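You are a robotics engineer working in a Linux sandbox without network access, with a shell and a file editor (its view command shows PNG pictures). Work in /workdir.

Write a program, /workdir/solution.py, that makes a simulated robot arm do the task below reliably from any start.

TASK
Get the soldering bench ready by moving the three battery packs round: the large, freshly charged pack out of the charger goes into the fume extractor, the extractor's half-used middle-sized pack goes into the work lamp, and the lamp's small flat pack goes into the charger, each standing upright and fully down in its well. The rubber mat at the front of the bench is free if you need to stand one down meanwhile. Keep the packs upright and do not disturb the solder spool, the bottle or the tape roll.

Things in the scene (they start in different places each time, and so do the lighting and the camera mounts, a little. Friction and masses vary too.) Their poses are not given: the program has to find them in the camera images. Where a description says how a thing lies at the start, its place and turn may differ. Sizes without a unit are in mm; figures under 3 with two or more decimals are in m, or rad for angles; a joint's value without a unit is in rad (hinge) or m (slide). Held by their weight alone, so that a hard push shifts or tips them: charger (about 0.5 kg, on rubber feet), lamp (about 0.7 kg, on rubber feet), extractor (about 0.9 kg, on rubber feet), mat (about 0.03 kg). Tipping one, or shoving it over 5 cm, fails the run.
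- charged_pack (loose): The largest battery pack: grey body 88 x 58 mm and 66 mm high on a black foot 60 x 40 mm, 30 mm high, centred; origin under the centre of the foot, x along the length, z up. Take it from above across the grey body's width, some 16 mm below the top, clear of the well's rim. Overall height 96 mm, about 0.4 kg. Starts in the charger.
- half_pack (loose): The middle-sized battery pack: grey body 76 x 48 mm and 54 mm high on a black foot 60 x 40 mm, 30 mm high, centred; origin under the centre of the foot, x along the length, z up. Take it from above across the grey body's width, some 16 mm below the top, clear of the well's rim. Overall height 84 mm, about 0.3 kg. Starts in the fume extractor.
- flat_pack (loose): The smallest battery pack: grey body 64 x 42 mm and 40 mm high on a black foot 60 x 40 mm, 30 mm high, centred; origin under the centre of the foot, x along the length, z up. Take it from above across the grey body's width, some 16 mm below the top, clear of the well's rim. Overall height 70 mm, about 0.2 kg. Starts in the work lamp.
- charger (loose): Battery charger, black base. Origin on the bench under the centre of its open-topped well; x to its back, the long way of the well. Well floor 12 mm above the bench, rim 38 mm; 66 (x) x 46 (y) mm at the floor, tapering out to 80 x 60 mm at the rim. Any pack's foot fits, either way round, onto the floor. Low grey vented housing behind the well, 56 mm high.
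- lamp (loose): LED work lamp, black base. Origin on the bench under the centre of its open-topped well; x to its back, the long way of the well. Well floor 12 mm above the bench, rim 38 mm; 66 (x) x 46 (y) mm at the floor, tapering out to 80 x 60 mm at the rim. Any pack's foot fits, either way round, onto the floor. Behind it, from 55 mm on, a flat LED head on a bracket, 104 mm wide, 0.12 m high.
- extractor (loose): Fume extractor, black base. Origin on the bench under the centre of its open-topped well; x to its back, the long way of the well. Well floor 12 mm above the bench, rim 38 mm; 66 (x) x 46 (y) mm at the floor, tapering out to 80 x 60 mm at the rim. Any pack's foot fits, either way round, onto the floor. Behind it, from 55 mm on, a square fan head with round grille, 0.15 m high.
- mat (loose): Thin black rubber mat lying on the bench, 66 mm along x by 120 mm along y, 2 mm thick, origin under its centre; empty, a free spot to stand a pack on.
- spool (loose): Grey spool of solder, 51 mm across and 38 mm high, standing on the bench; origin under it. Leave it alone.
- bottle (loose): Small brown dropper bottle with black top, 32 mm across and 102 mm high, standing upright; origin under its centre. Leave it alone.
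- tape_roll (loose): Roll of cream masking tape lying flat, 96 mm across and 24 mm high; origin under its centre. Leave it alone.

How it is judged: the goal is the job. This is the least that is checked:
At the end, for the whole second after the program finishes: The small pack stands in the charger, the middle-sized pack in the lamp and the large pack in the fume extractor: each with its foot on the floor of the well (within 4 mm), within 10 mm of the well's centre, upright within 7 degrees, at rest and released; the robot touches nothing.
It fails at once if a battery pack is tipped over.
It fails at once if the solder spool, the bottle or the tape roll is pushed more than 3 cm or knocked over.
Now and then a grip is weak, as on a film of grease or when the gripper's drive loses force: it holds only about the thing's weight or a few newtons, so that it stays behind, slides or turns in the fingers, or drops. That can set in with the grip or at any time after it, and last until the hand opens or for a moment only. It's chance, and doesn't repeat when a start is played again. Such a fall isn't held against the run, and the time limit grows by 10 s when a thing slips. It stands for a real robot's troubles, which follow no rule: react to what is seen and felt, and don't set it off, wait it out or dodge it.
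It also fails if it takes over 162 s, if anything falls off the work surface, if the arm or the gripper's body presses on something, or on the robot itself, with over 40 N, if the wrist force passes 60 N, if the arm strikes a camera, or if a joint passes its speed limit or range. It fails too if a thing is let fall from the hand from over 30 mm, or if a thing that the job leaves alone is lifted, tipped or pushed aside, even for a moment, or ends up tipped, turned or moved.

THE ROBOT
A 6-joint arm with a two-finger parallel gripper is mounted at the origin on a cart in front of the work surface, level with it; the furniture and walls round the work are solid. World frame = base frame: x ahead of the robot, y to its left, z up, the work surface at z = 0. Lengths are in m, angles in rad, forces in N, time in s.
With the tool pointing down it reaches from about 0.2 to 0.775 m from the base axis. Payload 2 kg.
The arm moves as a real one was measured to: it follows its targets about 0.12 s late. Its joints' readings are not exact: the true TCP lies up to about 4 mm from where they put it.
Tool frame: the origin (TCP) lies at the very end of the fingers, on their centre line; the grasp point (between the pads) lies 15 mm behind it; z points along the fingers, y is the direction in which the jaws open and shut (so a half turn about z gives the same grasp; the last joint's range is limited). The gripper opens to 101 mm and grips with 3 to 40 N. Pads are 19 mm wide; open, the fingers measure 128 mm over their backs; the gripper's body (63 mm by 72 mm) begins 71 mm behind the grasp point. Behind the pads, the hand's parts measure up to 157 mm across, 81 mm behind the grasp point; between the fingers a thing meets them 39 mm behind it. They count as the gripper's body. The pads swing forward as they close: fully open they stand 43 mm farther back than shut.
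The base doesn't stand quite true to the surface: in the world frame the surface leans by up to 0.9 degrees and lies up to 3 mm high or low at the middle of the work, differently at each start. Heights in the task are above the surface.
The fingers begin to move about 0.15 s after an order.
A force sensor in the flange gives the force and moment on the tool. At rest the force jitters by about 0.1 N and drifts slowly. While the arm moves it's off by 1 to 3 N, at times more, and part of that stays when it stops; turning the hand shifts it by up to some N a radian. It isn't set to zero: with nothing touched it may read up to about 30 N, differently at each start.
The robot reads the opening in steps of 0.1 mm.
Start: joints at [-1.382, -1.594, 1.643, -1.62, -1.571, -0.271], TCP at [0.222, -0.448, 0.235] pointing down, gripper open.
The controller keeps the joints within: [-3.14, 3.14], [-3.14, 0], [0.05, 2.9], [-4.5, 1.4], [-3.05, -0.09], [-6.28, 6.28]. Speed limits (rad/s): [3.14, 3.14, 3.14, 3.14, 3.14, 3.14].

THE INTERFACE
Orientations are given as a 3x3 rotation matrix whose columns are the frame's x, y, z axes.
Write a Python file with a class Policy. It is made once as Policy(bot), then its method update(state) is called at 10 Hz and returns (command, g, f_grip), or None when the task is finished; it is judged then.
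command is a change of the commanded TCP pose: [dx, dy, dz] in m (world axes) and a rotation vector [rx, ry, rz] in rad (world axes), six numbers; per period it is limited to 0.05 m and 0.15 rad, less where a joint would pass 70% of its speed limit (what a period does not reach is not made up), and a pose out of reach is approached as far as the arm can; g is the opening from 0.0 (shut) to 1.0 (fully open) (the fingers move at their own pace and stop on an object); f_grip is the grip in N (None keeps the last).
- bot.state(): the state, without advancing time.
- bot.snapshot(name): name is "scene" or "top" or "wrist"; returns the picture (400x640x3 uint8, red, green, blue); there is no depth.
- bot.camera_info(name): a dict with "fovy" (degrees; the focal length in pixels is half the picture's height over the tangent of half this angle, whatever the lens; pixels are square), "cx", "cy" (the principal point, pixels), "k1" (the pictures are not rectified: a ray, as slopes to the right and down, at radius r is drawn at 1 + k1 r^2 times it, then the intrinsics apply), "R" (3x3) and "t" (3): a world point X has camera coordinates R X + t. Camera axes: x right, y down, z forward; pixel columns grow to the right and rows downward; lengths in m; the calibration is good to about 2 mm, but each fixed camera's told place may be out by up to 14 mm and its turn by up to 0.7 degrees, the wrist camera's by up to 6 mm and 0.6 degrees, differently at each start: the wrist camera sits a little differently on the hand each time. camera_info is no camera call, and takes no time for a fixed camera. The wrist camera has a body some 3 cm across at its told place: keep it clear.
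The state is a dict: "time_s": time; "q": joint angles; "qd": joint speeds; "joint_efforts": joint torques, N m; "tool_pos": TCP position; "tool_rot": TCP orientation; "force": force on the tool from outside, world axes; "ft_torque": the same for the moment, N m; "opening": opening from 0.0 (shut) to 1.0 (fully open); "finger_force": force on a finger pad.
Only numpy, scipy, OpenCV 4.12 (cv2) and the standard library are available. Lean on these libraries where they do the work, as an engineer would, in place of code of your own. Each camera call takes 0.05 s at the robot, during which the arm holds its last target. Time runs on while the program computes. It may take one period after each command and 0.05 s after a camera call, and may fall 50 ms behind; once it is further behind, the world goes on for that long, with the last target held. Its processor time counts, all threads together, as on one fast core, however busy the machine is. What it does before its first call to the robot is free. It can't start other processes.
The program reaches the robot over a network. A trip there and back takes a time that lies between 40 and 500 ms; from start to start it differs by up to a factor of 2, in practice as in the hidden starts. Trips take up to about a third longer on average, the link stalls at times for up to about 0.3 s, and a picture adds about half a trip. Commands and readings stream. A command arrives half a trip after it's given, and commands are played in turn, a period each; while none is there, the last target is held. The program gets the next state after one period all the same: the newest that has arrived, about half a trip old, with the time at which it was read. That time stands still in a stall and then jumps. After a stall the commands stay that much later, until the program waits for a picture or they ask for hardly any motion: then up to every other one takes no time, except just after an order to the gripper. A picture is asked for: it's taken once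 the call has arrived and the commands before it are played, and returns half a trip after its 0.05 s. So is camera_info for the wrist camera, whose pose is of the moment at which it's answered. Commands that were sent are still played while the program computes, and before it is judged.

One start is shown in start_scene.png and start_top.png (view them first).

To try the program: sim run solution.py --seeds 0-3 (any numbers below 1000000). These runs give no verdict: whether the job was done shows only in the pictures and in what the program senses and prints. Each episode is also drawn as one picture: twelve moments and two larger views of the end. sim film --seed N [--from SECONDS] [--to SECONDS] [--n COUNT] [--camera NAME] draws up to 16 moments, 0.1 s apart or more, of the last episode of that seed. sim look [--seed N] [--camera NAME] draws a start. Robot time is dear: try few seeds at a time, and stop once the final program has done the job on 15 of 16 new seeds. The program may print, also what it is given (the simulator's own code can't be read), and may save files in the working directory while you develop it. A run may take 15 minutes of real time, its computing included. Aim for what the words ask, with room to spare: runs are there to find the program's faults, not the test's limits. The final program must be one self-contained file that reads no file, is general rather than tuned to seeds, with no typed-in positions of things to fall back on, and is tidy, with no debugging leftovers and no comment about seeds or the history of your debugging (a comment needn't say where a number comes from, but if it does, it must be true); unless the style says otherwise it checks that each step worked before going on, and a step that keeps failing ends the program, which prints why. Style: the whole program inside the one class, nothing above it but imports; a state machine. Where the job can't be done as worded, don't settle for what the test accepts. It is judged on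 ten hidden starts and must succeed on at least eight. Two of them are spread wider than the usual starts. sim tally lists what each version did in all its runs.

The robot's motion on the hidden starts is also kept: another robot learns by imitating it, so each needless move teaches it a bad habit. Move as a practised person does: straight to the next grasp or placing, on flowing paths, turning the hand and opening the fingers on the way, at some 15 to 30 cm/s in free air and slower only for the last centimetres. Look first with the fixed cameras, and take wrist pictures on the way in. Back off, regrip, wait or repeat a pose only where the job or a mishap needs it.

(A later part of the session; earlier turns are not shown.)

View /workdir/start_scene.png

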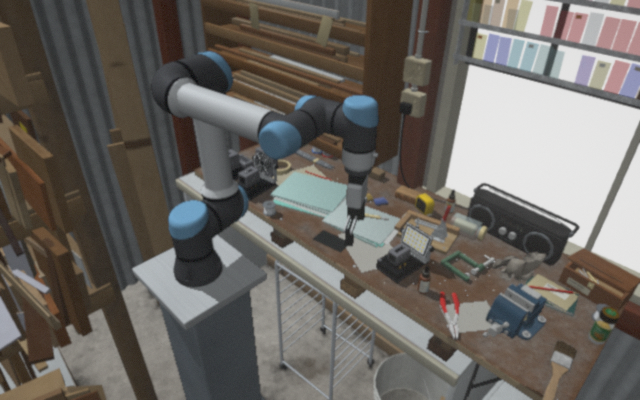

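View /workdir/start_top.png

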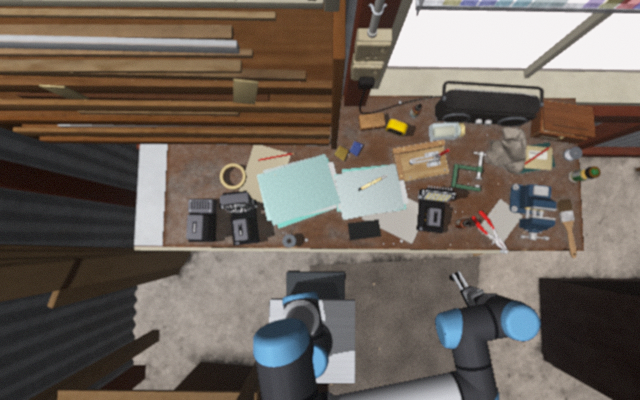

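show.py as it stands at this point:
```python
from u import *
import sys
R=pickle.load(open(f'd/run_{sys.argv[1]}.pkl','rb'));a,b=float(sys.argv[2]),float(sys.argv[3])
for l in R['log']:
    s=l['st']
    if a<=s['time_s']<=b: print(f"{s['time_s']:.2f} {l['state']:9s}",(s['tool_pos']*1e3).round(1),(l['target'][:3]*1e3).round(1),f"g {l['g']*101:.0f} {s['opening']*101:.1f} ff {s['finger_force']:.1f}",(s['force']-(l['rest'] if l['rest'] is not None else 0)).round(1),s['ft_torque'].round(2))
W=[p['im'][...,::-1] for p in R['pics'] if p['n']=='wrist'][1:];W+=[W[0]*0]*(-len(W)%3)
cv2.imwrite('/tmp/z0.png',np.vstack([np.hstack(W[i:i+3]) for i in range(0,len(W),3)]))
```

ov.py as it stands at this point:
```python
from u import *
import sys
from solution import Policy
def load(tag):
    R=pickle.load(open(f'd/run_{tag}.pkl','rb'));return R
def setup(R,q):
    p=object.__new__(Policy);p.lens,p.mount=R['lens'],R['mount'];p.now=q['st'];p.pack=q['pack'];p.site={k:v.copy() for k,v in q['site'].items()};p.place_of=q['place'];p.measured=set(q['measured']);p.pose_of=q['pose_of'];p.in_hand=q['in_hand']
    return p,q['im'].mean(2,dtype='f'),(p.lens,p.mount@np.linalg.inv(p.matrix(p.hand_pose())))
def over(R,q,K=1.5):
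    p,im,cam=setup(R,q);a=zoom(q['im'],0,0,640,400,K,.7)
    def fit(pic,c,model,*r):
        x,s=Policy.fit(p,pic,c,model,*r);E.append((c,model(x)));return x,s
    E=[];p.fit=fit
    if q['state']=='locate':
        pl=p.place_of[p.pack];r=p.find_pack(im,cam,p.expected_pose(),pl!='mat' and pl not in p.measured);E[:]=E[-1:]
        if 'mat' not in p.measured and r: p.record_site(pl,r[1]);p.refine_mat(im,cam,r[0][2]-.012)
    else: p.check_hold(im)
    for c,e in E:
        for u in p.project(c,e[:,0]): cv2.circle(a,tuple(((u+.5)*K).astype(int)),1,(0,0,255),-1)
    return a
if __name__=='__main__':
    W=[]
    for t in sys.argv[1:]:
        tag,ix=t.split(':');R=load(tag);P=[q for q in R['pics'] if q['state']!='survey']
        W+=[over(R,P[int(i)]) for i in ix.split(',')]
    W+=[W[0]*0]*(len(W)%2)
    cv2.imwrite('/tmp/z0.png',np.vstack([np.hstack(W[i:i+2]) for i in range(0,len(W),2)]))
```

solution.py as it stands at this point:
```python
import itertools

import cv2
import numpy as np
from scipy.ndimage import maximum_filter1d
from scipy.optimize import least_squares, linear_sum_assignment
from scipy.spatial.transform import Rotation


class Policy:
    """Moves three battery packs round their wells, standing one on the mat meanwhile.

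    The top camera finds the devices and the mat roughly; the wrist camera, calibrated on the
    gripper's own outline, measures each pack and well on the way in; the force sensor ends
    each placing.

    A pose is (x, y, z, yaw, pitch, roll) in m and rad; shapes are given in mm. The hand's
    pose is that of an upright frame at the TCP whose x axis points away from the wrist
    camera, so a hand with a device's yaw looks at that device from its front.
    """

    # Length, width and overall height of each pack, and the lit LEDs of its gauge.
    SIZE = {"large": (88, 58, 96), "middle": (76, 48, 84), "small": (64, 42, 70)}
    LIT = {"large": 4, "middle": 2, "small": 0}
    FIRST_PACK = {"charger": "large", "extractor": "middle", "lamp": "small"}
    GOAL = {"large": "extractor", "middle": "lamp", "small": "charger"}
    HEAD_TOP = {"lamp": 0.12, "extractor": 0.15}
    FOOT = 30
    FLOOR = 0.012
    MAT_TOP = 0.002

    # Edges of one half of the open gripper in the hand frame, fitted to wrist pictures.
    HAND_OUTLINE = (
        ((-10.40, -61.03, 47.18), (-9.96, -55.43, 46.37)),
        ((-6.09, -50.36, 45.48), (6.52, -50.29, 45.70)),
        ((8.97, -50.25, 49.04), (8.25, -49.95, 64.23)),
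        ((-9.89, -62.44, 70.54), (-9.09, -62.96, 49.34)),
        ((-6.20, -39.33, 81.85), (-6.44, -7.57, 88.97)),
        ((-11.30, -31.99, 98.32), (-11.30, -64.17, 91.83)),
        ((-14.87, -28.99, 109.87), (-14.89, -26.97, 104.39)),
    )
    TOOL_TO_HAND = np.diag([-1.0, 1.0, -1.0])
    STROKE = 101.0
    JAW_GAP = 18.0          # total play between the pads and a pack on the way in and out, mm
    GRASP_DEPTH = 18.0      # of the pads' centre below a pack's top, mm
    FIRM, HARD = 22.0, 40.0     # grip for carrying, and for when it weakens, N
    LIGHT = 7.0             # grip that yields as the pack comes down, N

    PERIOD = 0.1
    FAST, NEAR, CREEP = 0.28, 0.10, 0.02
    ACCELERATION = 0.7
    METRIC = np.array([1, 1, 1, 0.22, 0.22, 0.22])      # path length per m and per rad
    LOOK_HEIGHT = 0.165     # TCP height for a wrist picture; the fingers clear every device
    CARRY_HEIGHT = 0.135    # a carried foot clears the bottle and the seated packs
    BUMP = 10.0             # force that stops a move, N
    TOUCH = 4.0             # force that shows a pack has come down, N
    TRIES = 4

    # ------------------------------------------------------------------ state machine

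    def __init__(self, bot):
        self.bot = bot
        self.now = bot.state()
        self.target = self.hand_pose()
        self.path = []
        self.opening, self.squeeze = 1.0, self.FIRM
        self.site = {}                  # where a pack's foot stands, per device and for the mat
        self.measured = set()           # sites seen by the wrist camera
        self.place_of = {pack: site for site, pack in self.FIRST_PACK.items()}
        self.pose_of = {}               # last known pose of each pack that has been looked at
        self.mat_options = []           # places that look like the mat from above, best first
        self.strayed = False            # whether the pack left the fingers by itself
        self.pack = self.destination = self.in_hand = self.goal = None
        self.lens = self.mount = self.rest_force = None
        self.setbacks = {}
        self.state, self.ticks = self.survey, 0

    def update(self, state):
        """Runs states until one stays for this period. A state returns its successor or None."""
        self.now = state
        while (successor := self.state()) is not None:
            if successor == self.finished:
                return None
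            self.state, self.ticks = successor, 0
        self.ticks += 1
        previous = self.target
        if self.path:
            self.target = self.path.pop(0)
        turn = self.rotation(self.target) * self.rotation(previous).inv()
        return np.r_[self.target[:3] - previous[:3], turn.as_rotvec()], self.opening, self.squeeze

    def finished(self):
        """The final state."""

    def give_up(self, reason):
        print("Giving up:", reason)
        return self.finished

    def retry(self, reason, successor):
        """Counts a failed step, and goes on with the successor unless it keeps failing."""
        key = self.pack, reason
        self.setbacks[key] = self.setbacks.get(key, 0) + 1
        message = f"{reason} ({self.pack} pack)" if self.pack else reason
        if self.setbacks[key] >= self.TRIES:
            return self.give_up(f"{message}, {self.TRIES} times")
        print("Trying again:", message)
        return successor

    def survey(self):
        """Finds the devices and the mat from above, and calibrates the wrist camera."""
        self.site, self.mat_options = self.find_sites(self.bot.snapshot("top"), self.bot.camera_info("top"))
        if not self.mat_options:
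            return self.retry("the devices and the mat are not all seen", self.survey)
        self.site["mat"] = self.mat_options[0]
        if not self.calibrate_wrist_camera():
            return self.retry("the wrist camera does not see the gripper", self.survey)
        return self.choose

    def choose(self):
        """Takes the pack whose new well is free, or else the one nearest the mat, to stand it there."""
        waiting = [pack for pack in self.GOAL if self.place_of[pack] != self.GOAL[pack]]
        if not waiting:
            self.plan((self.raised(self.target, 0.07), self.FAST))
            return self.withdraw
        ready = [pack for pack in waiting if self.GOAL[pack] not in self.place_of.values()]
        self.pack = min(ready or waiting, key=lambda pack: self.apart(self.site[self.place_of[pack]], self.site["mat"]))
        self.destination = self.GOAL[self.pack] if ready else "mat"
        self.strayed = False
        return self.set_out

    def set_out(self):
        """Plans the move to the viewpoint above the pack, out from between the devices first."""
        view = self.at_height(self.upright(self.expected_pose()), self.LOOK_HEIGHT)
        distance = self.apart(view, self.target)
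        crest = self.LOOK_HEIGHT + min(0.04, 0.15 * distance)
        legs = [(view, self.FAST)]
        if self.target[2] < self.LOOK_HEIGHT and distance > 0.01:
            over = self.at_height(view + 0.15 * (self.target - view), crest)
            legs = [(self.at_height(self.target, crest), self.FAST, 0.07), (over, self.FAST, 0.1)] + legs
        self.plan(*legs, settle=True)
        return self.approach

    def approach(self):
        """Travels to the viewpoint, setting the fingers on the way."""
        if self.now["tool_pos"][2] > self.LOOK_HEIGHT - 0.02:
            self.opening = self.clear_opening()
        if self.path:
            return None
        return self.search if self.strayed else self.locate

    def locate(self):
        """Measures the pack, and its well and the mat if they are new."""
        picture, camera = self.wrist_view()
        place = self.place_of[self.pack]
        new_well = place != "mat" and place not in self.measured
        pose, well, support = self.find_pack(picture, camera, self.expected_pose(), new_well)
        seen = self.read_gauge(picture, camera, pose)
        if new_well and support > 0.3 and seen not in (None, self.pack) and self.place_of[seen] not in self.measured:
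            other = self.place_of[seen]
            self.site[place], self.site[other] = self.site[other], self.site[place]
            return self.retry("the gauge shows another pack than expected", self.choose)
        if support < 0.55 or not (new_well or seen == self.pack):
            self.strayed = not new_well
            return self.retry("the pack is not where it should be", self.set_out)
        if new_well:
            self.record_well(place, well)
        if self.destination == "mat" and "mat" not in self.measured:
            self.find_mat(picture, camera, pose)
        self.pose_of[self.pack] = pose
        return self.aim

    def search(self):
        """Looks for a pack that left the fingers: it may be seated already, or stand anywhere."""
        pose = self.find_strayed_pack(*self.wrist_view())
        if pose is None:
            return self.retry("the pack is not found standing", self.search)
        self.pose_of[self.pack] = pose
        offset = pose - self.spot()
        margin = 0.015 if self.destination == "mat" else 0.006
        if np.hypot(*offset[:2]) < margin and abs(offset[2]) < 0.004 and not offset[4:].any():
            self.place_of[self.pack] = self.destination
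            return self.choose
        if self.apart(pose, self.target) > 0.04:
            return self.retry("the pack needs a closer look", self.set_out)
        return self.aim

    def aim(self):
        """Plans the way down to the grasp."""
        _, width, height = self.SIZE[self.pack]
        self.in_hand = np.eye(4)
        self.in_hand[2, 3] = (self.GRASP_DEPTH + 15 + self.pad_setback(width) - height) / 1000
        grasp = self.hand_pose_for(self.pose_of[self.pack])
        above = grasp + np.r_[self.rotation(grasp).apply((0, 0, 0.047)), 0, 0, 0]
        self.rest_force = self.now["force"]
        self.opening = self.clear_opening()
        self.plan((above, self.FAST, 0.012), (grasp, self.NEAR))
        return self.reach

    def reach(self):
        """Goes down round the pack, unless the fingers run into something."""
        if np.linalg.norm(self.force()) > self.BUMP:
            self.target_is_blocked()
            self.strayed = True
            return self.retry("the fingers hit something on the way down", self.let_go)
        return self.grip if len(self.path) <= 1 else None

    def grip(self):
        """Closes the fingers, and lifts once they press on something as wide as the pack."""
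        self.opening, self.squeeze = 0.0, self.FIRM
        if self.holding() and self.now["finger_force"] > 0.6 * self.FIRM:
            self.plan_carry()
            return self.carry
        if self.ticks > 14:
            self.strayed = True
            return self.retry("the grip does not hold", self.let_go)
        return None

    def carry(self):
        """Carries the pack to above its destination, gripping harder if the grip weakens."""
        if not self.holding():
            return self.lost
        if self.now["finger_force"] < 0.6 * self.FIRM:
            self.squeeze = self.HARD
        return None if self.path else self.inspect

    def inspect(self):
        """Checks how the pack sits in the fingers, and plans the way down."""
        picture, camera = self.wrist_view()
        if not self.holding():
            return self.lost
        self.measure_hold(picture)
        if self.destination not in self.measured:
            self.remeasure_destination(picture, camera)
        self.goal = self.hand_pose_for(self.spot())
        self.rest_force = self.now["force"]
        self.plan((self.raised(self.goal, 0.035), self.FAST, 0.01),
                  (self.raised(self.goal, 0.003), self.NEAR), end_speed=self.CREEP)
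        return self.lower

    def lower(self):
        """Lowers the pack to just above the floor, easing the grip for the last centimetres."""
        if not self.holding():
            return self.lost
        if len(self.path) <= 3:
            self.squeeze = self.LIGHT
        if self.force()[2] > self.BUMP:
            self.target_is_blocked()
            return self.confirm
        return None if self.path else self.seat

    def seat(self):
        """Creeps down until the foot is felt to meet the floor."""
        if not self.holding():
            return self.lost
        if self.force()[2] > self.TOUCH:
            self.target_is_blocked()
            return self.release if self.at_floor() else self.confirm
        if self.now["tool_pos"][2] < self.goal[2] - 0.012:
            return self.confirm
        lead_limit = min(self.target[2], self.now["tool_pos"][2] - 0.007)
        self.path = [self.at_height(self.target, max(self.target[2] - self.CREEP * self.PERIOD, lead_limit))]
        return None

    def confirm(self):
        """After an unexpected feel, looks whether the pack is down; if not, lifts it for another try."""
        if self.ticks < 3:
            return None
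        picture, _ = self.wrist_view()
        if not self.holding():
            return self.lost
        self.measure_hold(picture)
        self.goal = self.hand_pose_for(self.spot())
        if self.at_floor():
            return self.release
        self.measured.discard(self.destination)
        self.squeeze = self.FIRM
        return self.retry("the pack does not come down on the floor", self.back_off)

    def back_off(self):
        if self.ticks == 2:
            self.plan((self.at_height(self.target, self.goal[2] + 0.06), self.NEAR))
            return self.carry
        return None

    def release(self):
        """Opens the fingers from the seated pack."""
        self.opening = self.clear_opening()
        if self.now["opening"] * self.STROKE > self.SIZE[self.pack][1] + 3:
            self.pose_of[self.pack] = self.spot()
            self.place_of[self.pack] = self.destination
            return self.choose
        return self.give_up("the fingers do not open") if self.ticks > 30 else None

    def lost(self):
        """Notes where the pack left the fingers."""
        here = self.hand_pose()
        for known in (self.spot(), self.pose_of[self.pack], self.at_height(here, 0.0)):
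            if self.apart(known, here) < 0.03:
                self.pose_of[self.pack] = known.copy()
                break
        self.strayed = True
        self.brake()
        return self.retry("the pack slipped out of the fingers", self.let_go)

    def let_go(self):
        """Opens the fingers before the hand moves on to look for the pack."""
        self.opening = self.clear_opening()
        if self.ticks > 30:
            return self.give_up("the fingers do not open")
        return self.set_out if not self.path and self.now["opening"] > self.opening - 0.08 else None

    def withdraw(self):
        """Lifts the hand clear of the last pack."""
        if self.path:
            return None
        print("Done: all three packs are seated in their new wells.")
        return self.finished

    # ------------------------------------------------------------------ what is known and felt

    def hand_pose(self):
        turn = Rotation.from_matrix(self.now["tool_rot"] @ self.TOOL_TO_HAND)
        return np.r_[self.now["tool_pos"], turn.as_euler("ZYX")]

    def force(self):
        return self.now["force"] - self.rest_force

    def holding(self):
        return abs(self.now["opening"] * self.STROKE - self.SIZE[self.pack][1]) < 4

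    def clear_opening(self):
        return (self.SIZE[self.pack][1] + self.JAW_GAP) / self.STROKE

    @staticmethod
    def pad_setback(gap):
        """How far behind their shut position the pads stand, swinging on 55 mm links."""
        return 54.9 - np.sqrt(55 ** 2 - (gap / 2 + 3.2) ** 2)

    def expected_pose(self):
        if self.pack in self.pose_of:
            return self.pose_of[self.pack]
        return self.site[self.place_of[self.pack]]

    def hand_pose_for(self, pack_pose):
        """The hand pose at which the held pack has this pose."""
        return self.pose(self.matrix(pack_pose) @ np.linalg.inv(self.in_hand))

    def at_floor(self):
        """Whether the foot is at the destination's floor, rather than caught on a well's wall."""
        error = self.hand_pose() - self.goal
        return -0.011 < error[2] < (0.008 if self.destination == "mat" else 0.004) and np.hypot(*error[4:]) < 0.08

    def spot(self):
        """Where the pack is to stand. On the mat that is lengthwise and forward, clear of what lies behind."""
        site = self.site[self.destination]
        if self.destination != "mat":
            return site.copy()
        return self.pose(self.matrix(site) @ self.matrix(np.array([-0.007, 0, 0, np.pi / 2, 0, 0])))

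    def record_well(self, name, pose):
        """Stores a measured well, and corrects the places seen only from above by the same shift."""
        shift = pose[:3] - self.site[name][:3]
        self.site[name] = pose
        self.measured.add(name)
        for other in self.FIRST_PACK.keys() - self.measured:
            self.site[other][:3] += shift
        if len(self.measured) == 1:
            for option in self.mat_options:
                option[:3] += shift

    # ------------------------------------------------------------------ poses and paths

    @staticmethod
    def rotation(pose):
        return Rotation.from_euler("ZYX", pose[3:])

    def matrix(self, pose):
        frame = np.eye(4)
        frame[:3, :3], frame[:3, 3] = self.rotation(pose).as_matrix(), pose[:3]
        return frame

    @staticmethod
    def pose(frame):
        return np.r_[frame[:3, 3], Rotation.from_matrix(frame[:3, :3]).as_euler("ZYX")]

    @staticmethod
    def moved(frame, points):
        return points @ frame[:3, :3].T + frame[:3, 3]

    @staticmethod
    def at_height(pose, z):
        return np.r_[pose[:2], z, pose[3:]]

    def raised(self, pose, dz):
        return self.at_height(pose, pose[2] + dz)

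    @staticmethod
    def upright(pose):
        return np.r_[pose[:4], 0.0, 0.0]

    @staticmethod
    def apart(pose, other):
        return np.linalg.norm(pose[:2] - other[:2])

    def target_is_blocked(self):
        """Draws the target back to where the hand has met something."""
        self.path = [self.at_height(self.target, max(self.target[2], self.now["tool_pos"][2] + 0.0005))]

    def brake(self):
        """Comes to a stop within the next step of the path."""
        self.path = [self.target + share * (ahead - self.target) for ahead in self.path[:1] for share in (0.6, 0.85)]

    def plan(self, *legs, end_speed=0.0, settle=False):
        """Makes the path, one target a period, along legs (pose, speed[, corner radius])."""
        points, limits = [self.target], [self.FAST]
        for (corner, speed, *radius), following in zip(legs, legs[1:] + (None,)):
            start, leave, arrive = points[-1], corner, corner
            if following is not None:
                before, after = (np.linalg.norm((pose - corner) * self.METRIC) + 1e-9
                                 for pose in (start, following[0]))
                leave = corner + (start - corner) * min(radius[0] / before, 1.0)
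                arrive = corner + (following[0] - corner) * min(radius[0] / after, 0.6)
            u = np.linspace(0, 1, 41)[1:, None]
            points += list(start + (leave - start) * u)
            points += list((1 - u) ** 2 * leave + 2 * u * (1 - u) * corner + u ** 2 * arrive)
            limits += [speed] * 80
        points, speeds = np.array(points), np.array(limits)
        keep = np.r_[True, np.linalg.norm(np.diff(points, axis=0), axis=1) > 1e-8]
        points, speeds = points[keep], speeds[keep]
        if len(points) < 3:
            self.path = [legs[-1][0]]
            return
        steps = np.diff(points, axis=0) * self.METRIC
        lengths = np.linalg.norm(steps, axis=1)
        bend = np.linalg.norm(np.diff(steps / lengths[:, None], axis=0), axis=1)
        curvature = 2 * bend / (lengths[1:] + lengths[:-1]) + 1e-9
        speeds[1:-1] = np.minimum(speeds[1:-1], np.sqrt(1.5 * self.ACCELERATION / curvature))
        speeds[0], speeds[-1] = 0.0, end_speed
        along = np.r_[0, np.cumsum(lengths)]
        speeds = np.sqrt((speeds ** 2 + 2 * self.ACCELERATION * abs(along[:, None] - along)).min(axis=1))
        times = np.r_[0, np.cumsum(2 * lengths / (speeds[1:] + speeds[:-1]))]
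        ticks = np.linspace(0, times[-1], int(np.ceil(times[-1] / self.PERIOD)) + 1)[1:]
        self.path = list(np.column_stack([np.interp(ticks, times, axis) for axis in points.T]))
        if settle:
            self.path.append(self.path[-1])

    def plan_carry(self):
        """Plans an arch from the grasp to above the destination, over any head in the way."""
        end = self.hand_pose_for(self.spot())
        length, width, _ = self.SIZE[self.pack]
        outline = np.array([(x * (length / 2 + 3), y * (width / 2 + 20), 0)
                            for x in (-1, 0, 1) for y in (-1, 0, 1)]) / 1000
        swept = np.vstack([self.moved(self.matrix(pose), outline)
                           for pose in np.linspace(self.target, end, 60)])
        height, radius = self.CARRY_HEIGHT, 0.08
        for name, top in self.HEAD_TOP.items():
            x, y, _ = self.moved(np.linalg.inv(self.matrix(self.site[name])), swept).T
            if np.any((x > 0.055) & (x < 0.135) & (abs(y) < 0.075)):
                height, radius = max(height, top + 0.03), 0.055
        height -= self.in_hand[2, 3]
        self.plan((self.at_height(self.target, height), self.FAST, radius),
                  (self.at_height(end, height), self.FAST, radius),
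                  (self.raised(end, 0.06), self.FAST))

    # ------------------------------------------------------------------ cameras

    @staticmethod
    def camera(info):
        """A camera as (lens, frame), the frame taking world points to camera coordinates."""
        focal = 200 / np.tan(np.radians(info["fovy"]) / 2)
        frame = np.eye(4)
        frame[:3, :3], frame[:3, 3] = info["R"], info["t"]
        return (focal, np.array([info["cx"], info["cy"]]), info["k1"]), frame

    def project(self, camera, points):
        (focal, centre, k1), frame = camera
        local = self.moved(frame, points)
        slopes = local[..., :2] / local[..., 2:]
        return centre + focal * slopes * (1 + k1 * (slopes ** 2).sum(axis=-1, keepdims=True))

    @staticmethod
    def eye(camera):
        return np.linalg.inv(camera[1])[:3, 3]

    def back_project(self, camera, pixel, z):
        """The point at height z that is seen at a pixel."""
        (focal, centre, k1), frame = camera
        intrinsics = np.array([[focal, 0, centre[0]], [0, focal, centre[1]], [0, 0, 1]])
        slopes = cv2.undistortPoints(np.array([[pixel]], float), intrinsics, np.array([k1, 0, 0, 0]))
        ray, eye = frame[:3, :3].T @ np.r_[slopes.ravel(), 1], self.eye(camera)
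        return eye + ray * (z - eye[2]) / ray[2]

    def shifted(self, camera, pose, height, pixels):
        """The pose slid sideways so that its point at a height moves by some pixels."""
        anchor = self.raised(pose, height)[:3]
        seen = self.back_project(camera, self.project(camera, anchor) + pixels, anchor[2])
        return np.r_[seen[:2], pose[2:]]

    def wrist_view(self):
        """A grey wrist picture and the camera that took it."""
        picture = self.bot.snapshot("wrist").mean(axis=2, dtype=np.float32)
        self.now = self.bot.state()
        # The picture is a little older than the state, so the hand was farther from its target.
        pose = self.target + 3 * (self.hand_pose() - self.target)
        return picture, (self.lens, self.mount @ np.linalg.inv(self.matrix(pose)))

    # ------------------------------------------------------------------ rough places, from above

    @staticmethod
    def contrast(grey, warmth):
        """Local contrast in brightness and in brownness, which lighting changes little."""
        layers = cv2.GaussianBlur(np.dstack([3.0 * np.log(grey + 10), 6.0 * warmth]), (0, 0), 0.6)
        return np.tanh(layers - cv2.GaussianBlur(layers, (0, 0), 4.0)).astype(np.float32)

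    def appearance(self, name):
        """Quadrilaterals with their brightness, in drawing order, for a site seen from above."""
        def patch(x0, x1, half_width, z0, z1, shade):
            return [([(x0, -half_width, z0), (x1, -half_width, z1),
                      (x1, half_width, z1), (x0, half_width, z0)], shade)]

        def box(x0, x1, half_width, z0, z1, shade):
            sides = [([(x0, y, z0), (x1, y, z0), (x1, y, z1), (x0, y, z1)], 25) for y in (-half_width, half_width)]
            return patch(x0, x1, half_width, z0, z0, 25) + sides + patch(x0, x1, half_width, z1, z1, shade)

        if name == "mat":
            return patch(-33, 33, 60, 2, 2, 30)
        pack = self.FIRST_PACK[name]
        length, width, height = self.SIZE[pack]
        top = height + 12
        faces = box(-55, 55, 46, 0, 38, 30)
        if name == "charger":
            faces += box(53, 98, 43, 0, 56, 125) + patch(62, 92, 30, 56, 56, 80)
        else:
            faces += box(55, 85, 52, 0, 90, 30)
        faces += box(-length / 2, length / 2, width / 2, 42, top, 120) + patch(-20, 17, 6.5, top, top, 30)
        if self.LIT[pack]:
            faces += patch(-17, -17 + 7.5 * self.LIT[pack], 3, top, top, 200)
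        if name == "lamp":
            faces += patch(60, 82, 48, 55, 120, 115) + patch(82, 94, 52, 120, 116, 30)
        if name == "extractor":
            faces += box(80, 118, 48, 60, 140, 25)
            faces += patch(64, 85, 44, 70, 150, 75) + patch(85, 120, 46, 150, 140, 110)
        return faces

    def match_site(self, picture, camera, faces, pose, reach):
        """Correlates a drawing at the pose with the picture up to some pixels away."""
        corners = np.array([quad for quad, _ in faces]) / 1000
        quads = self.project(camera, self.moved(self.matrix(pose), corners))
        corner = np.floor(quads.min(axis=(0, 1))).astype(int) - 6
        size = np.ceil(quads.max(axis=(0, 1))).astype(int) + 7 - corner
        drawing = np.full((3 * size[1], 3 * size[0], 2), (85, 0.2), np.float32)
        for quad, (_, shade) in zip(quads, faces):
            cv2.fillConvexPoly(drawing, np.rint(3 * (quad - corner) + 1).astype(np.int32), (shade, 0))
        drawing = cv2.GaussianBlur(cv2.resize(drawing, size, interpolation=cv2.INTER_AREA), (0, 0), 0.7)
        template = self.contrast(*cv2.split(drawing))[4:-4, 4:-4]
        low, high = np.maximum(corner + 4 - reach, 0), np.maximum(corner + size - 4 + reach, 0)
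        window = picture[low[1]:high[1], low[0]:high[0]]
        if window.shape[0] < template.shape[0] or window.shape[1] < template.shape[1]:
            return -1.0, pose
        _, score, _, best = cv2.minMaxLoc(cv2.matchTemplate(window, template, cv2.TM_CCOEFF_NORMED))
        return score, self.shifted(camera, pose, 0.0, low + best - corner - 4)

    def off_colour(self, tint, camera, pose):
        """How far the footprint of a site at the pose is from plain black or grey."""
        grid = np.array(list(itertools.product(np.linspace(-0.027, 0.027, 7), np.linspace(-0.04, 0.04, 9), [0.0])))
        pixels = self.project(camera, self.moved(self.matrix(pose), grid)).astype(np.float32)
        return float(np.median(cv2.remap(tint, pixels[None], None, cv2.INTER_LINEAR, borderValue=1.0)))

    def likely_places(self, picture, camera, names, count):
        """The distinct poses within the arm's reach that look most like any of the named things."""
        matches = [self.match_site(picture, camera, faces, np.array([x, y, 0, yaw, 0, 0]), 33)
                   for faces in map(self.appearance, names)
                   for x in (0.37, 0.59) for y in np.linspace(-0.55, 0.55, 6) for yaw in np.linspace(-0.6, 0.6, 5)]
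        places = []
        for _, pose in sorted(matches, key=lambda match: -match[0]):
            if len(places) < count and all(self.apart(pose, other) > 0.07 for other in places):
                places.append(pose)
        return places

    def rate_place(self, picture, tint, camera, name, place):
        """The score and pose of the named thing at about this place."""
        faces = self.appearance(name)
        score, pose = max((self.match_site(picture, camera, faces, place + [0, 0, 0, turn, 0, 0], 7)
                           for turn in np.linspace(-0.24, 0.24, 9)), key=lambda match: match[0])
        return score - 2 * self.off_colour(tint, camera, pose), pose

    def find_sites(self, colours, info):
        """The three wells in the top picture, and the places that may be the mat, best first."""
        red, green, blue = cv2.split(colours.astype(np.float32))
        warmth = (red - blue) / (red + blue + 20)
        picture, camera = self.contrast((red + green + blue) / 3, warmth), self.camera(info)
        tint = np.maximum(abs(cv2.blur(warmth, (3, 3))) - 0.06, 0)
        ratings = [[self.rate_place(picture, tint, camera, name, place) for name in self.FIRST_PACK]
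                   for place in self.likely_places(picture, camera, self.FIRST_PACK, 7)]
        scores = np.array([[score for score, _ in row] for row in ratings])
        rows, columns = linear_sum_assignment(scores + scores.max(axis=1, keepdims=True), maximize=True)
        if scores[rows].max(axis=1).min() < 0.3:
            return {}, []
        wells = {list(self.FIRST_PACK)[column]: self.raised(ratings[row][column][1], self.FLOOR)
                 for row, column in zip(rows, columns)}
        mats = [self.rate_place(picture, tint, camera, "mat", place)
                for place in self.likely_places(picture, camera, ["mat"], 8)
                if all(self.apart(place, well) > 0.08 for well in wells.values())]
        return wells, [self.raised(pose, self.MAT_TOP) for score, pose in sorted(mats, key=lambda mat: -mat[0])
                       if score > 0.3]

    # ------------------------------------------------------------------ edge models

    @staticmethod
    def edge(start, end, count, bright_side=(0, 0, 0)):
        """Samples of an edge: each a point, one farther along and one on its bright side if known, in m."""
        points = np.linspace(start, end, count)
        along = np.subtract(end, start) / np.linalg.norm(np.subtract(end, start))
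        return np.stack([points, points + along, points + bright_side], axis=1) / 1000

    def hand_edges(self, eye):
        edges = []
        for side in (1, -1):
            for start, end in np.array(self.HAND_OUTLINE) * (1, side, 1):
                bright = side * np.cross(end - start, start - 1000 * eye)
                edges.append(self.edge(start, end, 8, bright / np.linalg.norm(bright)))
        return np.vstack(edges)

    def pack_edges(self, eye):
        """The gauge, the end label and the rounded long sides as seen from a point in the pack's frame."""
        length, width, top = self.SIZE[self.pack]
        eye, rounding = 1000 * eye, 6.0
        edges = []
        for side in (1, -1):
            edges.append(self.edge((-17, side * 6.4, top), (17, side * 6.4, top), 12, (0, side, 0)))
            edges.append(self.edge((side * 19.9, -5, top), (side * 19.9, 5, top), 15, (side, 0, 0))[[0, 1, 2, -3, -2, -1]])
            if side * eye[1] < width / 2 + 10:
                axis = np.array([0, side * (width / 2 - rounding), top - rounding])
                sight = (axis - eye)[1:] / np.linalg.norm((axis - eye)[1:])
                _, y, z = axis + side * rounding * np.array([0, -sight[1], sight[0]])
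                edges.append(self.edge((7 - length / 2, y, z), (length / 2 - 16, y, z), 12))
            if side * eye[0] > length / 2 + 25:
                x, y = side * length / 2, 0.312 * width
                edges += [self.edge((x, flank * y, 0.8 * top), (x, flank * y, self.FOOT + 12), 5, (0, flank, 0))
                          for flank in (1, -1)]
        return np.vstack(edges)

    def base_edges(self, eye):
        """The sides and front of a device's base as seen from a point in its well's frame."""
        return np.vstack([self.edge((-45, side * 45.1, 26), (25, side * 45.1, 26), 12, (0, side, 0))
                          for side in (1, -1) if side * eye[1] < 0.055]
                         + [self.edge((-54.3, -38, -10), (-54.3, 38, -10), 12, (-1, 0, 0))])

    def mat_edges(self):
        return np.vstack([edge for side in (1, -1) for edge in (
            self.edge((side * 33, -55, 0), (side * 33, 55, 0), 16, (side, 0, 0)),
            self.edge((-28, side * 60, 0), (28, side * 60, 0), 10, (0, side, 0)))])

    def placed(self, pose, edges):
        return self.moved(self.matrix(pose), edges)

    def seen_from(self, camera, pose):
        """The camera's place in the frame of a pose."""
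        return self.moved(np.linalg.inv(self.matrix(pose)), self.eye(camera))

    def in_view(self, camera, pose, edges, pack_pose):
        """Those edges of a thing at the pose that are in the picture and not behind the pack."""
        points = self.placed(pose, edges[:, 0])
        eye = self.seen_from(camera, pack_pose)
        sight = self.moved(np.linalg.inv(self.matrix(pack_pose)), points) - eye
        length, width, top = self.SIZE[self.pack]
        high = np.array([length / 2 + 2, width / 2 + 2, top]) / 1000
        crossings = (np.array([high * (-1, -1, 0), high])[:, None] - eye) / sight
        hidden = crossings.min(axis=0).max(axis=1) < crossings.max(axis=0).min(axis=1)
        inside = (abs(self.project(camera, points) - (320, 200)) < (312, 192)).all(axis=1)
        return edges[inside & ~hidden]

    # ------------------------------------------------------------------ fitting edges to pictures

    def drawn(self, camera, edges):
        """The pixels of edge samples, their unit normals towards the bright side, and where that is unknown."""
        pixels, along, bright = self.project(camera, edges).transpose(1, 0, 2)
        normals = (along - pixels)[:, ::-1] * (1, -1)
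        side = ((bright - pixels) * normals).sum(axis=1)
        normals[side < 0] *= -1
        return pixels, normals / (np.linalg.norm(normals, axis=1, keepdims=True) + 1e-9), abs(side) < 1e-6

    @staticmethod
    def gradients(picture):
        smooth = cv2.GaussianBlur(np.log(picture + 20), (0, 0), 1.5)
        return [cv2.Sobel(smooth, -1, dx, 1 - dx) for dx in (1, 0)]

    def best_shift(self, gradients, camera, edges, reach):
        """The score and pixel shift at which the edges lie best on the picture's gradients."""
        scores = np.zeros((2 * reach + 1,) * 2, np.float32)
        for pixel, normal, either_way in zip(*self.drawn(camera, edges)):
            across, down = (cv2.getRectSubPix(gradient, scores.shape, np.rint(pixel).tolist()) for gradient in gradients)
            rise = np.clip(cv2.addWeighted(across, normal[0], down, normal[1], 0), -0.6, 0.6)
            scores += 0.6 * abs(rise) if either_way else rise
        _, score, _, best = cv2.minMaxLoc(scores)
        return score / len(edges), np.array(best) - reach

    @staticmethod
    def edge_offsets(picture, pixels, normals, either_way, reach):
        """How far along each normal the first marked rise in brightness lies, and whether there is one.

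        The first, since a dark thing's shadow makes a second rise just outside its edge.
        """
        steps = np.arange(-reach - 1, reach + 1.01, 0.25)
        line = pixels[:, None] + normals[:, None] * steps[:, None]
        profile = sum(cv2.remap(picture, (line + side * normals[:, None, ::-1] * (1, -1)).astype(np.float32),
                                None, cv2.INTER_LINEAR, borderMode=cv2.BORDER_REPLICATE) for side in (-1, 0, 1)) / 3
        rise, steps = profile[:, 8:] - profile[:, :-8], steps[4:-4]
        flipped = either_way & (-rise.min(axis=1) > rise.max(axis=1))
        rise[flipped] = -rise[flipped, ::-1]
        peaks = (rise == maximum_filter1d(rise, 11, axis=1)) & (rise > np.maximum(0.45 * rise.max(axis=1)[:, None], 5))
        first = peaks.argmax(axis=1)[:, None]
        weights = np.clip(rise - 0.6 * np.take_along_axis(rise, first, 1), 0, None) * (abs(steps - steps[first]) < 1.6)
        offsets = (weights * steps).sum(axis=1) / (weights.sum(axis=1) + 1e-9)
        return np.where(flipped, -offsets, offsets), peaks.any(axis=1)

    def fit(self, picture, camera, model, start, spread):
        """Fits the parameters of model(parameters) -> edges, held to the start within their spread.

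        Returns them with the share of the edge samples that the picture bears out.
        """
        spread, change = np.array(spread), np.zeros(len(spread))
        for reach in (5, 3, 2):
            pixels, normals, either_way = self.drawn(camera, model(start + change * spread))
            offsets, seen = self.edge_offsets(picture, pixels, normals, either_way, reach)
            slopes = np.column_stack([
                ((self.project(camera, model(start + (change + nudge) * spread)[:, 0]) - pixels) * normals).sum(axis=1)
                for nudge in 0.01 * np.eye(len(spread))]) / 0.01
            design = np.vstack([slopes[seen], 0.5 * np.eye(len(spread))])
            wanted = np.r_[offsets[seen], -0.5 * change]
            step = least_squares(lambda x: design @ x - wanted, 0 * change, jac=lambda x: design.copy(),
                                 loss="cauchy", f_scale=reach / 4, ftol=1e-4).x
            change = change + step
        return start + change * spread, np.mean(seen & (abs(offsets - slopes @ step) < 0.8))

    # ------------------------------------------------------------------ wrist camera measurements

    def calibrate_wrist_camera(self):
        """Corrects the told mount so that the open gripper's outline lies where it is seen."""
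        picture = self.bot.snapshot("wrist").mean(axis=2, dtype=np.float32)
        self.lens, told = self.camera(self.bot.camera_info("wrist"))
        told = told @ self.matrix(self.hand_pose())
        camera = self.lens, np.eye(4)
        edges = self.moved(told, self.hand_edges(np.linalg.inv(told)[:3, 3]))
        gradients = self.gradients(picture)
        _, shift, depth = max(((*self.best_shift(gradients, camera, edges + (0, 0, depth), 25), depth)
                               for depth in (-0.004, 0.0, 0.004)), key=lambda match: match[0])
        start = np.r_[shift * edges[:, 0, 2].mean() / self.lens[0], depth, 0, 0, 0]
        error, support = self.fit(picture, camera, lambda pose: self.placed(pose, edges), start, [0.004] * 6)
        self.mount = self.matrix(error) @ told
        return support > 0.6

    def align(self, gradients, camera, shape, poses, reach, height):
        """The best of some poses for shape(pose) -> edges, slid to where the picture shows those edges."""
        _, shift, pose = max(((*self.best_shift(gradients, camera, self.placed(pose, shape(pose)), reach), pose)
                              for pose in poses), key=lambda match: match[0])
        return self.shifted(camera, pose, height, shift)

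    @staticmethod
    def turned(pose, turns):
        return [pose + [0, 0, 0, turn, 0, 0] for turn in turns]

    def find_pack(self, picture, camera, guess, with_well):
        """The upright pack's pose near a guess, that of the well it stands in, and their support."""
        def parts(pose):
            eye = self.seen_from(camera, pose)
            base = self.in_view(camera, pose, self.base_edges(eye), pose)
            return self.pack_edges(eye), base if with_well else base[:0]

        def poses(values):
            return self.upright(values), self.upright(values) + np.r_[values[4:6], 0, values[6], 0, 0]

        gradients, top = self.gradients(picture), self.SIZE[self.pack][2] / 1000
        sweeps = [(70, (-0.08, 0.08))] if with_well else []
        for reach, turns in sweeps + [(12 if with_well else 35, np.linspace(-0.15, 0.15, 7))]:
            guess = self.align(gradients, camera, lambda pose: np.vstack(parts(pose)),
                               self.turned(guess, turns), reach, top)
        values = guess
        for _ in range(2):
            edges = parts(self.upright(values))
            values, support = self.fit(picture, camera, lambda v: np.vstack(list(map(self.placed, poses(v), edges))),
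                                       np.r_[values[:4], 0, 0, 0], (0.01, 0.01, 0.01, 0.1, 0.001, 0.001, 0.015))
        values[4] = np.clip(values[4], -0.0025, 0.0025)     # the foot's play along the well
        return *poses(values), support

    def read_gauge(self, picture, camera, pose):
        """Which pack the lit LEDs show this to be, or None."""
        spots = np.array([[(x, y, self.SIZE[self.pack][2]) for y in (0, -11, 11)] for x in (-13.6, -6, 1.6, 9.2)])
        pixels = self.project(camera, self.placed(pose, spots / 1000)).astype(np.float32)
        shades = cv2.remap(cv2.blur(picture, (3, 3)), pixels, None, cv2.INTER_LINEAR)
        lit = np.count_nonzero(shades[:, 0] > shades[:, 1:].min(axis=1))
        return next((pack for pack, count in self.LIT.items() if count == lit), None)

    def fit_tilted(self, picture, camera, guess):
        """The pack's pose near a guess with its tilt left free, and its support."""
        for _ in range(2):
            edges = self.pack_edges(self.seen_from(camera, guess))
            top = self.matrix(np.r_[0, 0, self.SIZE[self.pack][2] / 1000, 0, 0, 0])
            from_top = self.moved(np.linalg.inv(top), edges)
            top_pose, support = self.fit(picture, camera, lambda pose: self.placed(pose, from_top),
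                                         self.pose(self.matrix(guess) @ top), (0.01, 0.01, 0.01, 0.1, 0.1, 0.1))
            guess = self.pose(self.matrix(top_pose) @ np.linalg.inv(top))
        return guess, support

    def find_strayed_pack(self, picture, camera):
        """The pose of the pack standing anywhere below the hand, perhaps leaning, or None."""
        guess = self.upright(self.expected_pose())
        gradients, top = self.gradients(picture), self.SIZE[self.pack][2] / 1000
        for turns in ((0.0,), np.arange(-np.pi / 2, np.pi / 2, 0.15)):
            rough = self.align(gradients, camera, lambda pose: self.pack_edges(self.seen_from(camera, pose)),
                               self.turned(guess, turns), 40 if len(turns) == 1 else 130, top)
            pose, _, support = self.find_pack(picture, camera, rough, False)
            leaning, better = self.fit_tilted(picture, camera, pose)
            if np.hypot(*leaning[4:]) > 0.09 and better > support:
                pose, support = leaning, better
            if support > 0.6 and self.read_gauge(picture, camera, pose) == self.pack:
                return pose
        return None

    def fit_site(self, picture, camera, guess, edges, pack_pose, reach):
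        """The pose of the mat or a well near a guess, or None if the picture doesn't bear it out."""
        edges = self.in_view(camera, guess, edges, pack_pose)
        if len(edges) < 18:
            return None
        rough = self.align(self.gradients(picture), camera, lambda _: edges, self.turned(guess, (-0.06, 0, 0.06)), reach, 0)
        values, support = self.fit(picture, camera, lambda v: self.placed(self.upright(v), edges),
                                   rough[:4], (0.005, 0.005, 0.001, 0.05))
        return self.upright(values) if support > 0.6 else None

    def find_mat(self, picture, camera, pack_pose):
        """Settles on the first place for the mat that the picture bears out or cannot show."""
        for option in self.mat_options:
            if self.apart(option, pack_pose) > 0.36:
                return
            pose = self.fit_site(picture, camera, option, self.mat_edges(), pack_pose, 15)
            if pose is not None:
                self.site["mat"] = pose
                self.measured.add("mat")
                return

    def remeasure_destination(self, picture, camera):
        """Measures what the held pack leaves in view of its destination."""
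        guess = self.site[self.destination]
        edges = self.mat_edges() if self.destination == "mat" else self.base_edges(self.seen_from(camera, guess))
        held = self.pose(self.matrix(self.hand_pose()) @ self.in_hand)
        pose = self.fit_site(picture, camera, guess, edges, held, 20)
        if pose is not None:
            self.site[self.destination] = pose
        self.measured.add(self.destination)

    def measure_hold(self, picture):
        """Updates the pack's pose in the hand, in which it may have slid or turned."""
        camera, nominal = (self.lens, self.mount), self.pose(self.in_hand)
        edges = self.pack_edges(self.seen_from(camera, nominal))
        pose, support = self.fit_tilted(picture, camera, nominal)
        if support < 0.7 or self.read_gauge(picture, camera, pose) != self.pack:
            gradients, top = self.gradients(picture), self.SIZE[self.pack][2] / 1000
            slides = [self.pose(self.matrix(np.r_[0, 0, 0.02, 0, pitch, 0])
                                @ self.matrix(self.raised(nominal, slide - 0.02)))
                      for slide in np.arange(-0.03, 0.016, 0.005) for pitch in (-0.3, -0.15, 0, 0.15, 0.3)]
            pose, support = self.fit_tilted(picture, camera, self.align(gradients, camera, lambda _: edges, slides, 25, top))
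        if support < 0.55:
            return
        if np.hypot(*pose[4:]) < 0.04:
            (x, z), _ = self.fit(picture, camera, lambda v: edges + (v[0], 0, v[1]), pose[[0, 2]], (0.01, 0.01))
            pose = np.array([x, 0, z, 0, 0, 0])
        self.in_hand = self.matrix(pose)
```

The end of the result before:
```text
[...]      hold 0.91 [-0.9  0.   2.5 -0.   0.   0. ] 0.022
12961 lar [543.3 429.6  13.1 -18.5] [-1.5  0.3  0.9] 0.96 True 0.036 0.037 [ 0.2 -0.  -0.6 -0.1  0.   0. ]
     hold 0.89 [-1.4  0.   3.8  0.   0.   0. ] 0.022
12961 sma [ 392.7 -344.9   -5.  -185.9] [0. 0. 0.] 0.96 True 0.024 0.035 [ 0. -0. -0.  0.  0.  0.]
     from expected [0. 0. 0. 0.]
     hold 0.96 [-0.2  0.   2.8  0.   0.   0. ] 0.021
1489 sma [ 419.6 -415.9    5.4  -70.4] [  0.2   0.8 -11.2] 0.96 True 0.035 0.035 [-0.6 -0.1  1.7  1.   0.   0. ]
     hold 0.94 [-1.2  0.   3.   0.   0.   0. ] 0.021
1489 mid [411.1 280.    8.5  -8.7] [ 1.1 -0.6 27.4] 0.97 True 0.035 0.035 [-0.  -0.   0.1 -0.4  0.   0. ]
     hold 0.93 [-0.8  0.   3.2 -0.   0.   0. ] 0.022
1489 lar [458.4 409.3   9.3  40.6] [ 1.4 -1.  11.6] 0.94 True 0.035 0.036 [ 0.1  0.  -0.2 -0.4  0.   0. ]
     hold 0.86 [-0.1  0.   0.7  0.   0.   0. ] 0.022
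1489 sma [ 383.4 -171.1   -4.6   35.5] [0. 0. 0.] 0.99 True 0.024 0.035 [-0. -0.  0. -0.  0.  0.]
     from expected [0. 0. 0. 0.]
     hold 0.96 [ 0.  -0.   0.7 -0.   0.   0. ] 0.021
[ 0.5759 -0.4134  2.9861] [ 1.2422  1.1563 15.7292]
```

```bash
cd /workdir; python3 - <<'E'
s=open('solution.py').read()
def rep(a,b):
    global s
    assert a in s,a
    s=s.replace(a,b)
s=s.replace("side * 45.1","side * 44.9")
rep("np.arange(-np.pi / 2, np.pi / 2, 0.15)","np.linspace(-1.05, 1.05, 15)")
open('solution.py','w').write(s)
E
cat > inj.txt <<'E'

_Q = Policy
class Policy(_Q):
    INJ = INJECT
    def update(s, st):
        c = super().update(st)
        if c is None: return c
        if not hasattr(s, 'n_carry'): s.n_carry, s.was, s.drop = 0, None, 0
        n = s.state.__name__
        if n == 'carry' and s.was == 'grip': s.n_carry += 1
        s.was = n
        for k, state, tick in s.INJ:
            if (s.n_carry, n, s.ticks) == (k, state, tick): s.drop = 3; print('   INJECT', k, state, tick, s.target[:3])
        if s.drop:
            s.drop -= 1; return c[0], (s.SIZE[s.pack][1] + 3) / 101, c[2]
        return c
E
cat > inj.sh <<'E'
(cat solution.py wrap.txt; sed "s/INJECT$/$2/" inj.txt) > devinj.py; sim run devinj.py --seeds $1
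E
sh inj.sh 51 "[(1,'lower',1),(2,'carry',2),(4,'carry',18)]"
```

```text
seed 51: ran (11.82 s, 1.18 s of it while the program computed)
  peaks (forces smoothed over 0.04 s; joint_speed as a share of its limit): {'wrist_N': 28.41, 'joint_speed': 0.43}
  printed:
          pack [ 424.  -420.7   11.4   22. ] [-0.3 -1.   2.3] 0.92
          site (array([ 432.5, -162.7,    1. ,   37.4]), array([  2. ,  -0.5,  -0.3, -82.6]))
       INJECT 1 lower 1 [ 0.4255 -0.1629  0.111 ]
    Trying again: the pack slipped out of the fingers (large pack)
    8.2 let_go large->mat 
          pack [ 439.2 -149.4   16.8 1596. ] [0. 0. 0.] 0.29
          pack [ 515.4  -60.6   -7.  2424.9] [0. 0. 0.] 0.35
    Trying again: the pack is not found standing (large pack)
          pack [ 439.  -149.2   16.7 1597.4] [0. 0. 0.] 0.29
          pack [295.1 -54.1 -24.1 916.8] [0. 0. 0.] 0.38
    Trying again: the pack is not found standing (large pack)
          pack [ 439.1 -149.7   17.3 1598.3] [0. 0. 0.] 0.29
          pack [ 526.6  -41.   -34.  2424.7] [0. 0. 0.] 0.4
    Trying again: the pack is not found standing (large pack)
          pack [ 440.8 -154.3   16.3 1549.7] [0. 0. 0.] 0.26
          pack [295.9 -54.9 -22.9 920.3] [0. 0. 0.] 0.36
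    Giving up: the pack is not found standing (large pack), 4 times
    log 66170
seed 51 drawn, picture: /workdir/pics/film_30_51.png
1 run
```

```bash
cd /workdir; python3 show.py 66170 7.5 9.5; python3 -c "
from ov import *
R=load('66170');cv2.imwrite('/tmp/z1.png',np.hstack([zoom(q['im'],0,0,640,400,1.5,.8) for q in R['pics'][3:5]]))"
```

View /tmp/z1.png

```text
7.73 lower     [ 425.2 -162.8  113.7] [ 425.5 -162.7  102.8] g 0 57.7 ff 24.8 [-0.7  0.3  1.4] [0.04 0.13 0.07]
7.83 lower     [ 425.3 -162.8  112.6] [ 425.5 -162.5   89.4] g 0 57.7 ff 24.8 [0.1 0.1 1.7] [0.05 0.13 0.08]
7.93 lower     [ 425.7 -163.   108.2] [ 425.5 -162.4   77.6] g 0 61.0 ff 0.0 [0.2 0.  5.4] [0.08 0.13 0.09]
8.03 lower     [ 425.8 -162.9   99.8] [ 425.5 -162.4   68.7] g 0 61.0 ff 0.0 [-0.7 -0.5  5.5] [0.03 0.21 0.1 ]
8.13 lower     [ 425.6 -162.6   87.9] [ 425.5 -162.4   60.2] g 0 61.1 ff 3.0 [-8.8  0.9  9.4] [0.72 2.88 0.06]
8.23 let_go    [ 426.4 -164.6   78.9] [ 425.5 -162.4   57.5] g 76 73.7 ff 12.7 [-5.  -7.9 30.7] [-2.46  2.56  0.38]
8.33 let_go    [ 426.  -164.4   69.4] [ 425.5 -162.4   56.3] g 76 86.5 ff 11.4 [-6.6 -8.5 29.8] [-2.28  2.89  0.42]
8.43 approach  [ 425.7 -164.1   62.3] [ 425.5 -162.4   59.8] g 76 93.3 ff 10.9 [-6.5 -7.3 26.4] [-2.16  3.1   0.43]
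8.53 approach  [ 425.7 -164.2   59.1] [ 425.5 -162.5   69.9] g 76 95.7 ff 10.9 [-7.3 -7.7 26.5] [-2.15  3.18  0.45]
8.63 approach  [ 425.6 -163.9   58.9] [ 425.5 -162.6   86.9] g 76 96.2 ff 7.5 [-5.1 -5.6 20.3] [-1.58  2.26  0.37]
8.73 approach  [ 425.4 -163.4   63.3] [ 425.5 -162.7  110.7] g 76 93.2 ff 6.1 [-4.  -4.4 17.1] [-1.31  1.83  0.32]
8.82 approach  [ 425.5 -163.2   73. ] [ 425.5 -162.8  134.4] g 76 84.5 ff 1.2 [-1.  -2.7  7.6] [-0.42  0.46  0.16]
8.93 approach  [ 425.6 -162.7   91.4] [ 425.5 -162.9  151.4] g 76 76.0 ff 0.0 [-0.9 -1.6  5.4] [0.13 0.12 0.08]
9.03 approach  [ 425.8 -162.9  113.9] [ 425.5 -163.   161.5] g 76 76.0 ff 0.0 [-0.6  1.1  4.2] [0.07 0.12 0.07]
9.13 approach  [ 425.9 -163.2  135.4] [ 425.5 -163.   165. ] g 76 76.0 ff 0.0 [0.7 1.  5.1] [0.09 0.14 0.08]
9.23 approach  [ 425.9 -163.2  151.3] [ 425.5 -163.   165. ] g 76 76.0 ff 0.0 [ 0.4 -0.5  5.9] [0.12 0.15 0.09]
9.33 search    [ 425.8 -163.2  160.5] [ 425.5 -163.   165. ] g 76 76.0 ff 0.0 [-0.5 -0.6  4.8] [0.12 0.09 0.09]
```

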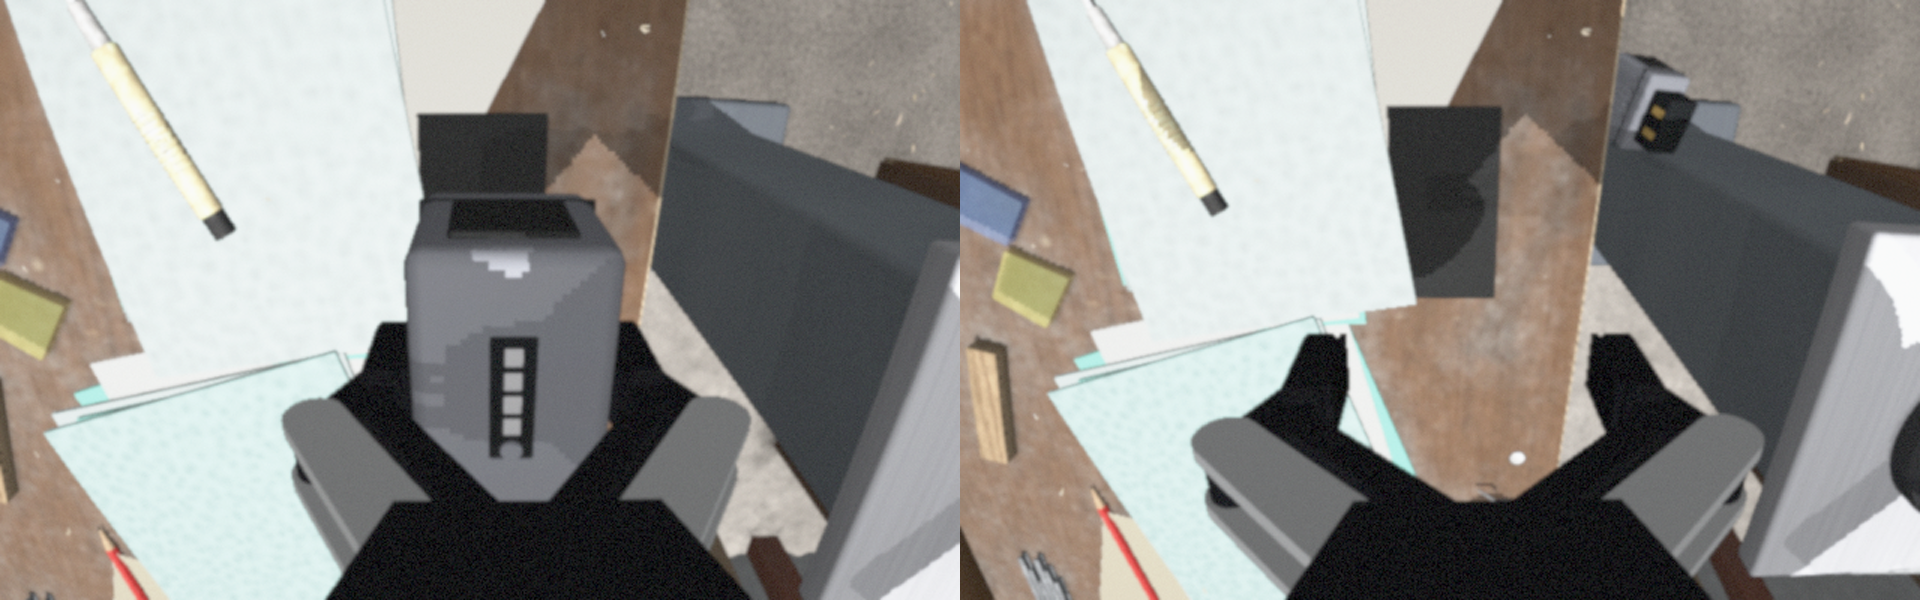

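```bash
cd /workdir; python3 - <<'E'
s=open('solution.py').read()
def rep(a,b):
    global s
    assert a in s,a
    s=s.replace(a,b)
rep('''        return abs(self.now["opening"] * self.STROKE - self.SIZE[self.pack][1]) < 4
''','''        gap = self.now["opening"] * self.STROKE - self.SIZE[self.pack][1]
        return -4 < gap < 6 and self.now["finger_force"] > 0.2
''')
rep("        self.opening, self.squeeze = 0.0, self.FIRM\n","        # Ordered only a little past the pack's width, they cannot shut over a pack that slides out.\n        self.opening, self.squeeze = (self.SIZE[self.pack][1] - 7) / self.STROKE, self.FIRM\n")
rep('''        """Comes to a stop within the next step of the path."""
        self.path = [self.target + share * (ahead - self.target) for ahead in self.path[:1] for share in (0.6, 0.85)]
''','''        """Comes to a stop within the next step of the path, and no lower than the hand is now."""
        self.path = [self.target + share * (ahead - self.target) for ahead in self.path[:1] for share in (0.6, 0.85)]
        if self.target[2] < self.now["tool_pos"][2]:
            self.target_is_blocked()
''')
rep("40 if len(turns) == 1 else 130","40 if len(turns) == 1 else 150")
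open('solution.py','w').write(s)
E
sed -i 's/s.drop = 3;/s.drop = 1;/' inj.txt
sh inj.sh 51 "[(1,'carry',1),(3,'lower',1),(4,'lower',3),(5,'carry',3)]"
```

```text
seed 51: ran (45.03 s, 0.79 s of it while the program computed)
  peaks (forces smoothed over 0.04 s; joint_speed as a share of its limit): {'wrist_N': 31.51, 'joint_speed': 0.43}
  printed:
          pack [ 424.  -420.7   11.4   20.2] [-0.  -1.   3.5] 0.93
          site (array([ 432.6, -162.8,    1.1,   36.7]), array([  1.7,  -0.6,  -0.2, -83.3]))
       INJECT 1 carry 1 [ 0.424  -0.4207  0.0674]
    Trying again: the pack slipped out of the fingers (large pack)
    5.3 let_go large->mat 
          pack [ 421.8 -417.2   13.2   26.3] [0. 0. 0.] 0.89
    11.8 release large->mat dz=-1.0 F=[ 2.1  2.8 13.1] hold [-0.1  0.  -1.1  0.   0.   0. ]
          pack [430.7 283.    8.4  44.2] [ 1.3 -0.3 -9. ] 0.91
       INJECT 3 lower 1 [ 0.4239 -0.4217  0.1003]
    Trying again: the pack slipped out of the fingers (small pack)
    20.8 let_go small->charger 
          pack [ 419.1 -421.9   12.5   21.3] [0. 0. 0.] 1.0
          pack [507.7 435.9   4.9 -83.5] [  0.2  -1.  -25.3] 0.95
       INJECT 4 lower 3 [0.4315 0.2827 0.0884]
    Trying again: the pack slipped out of the fingers (middle pack)
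    29.7 let_go middle->lamp 
          pack [429.5 285.3   4.5  43.5] [0. 0. 0.] 0.97
          pack [ 424.6 -161.8    0.6 1605.6] [0. 0. 0.] 0.96
       INJECT 5 carry 3 [ 0.4246 -0.1618  0.0838]
    Trying again: the pack slipped out of the fingers (large pack)
    35.4 let_go large->extractor 
          pack [ 424.7 -162.3    1.6 1562.6] [0. 0. 0.] 0.96
    42.7 release large->extractor dz=0.4 F=[-2.9 -1.3 11.8] hold [-0.   0.  -1.5  0.   0.   0. ]
    Done: all three packs are seated in their new wells.
    log 66170
seed 51 drawn, picture: /workdir/pics/film_31_51.png
1 run
```

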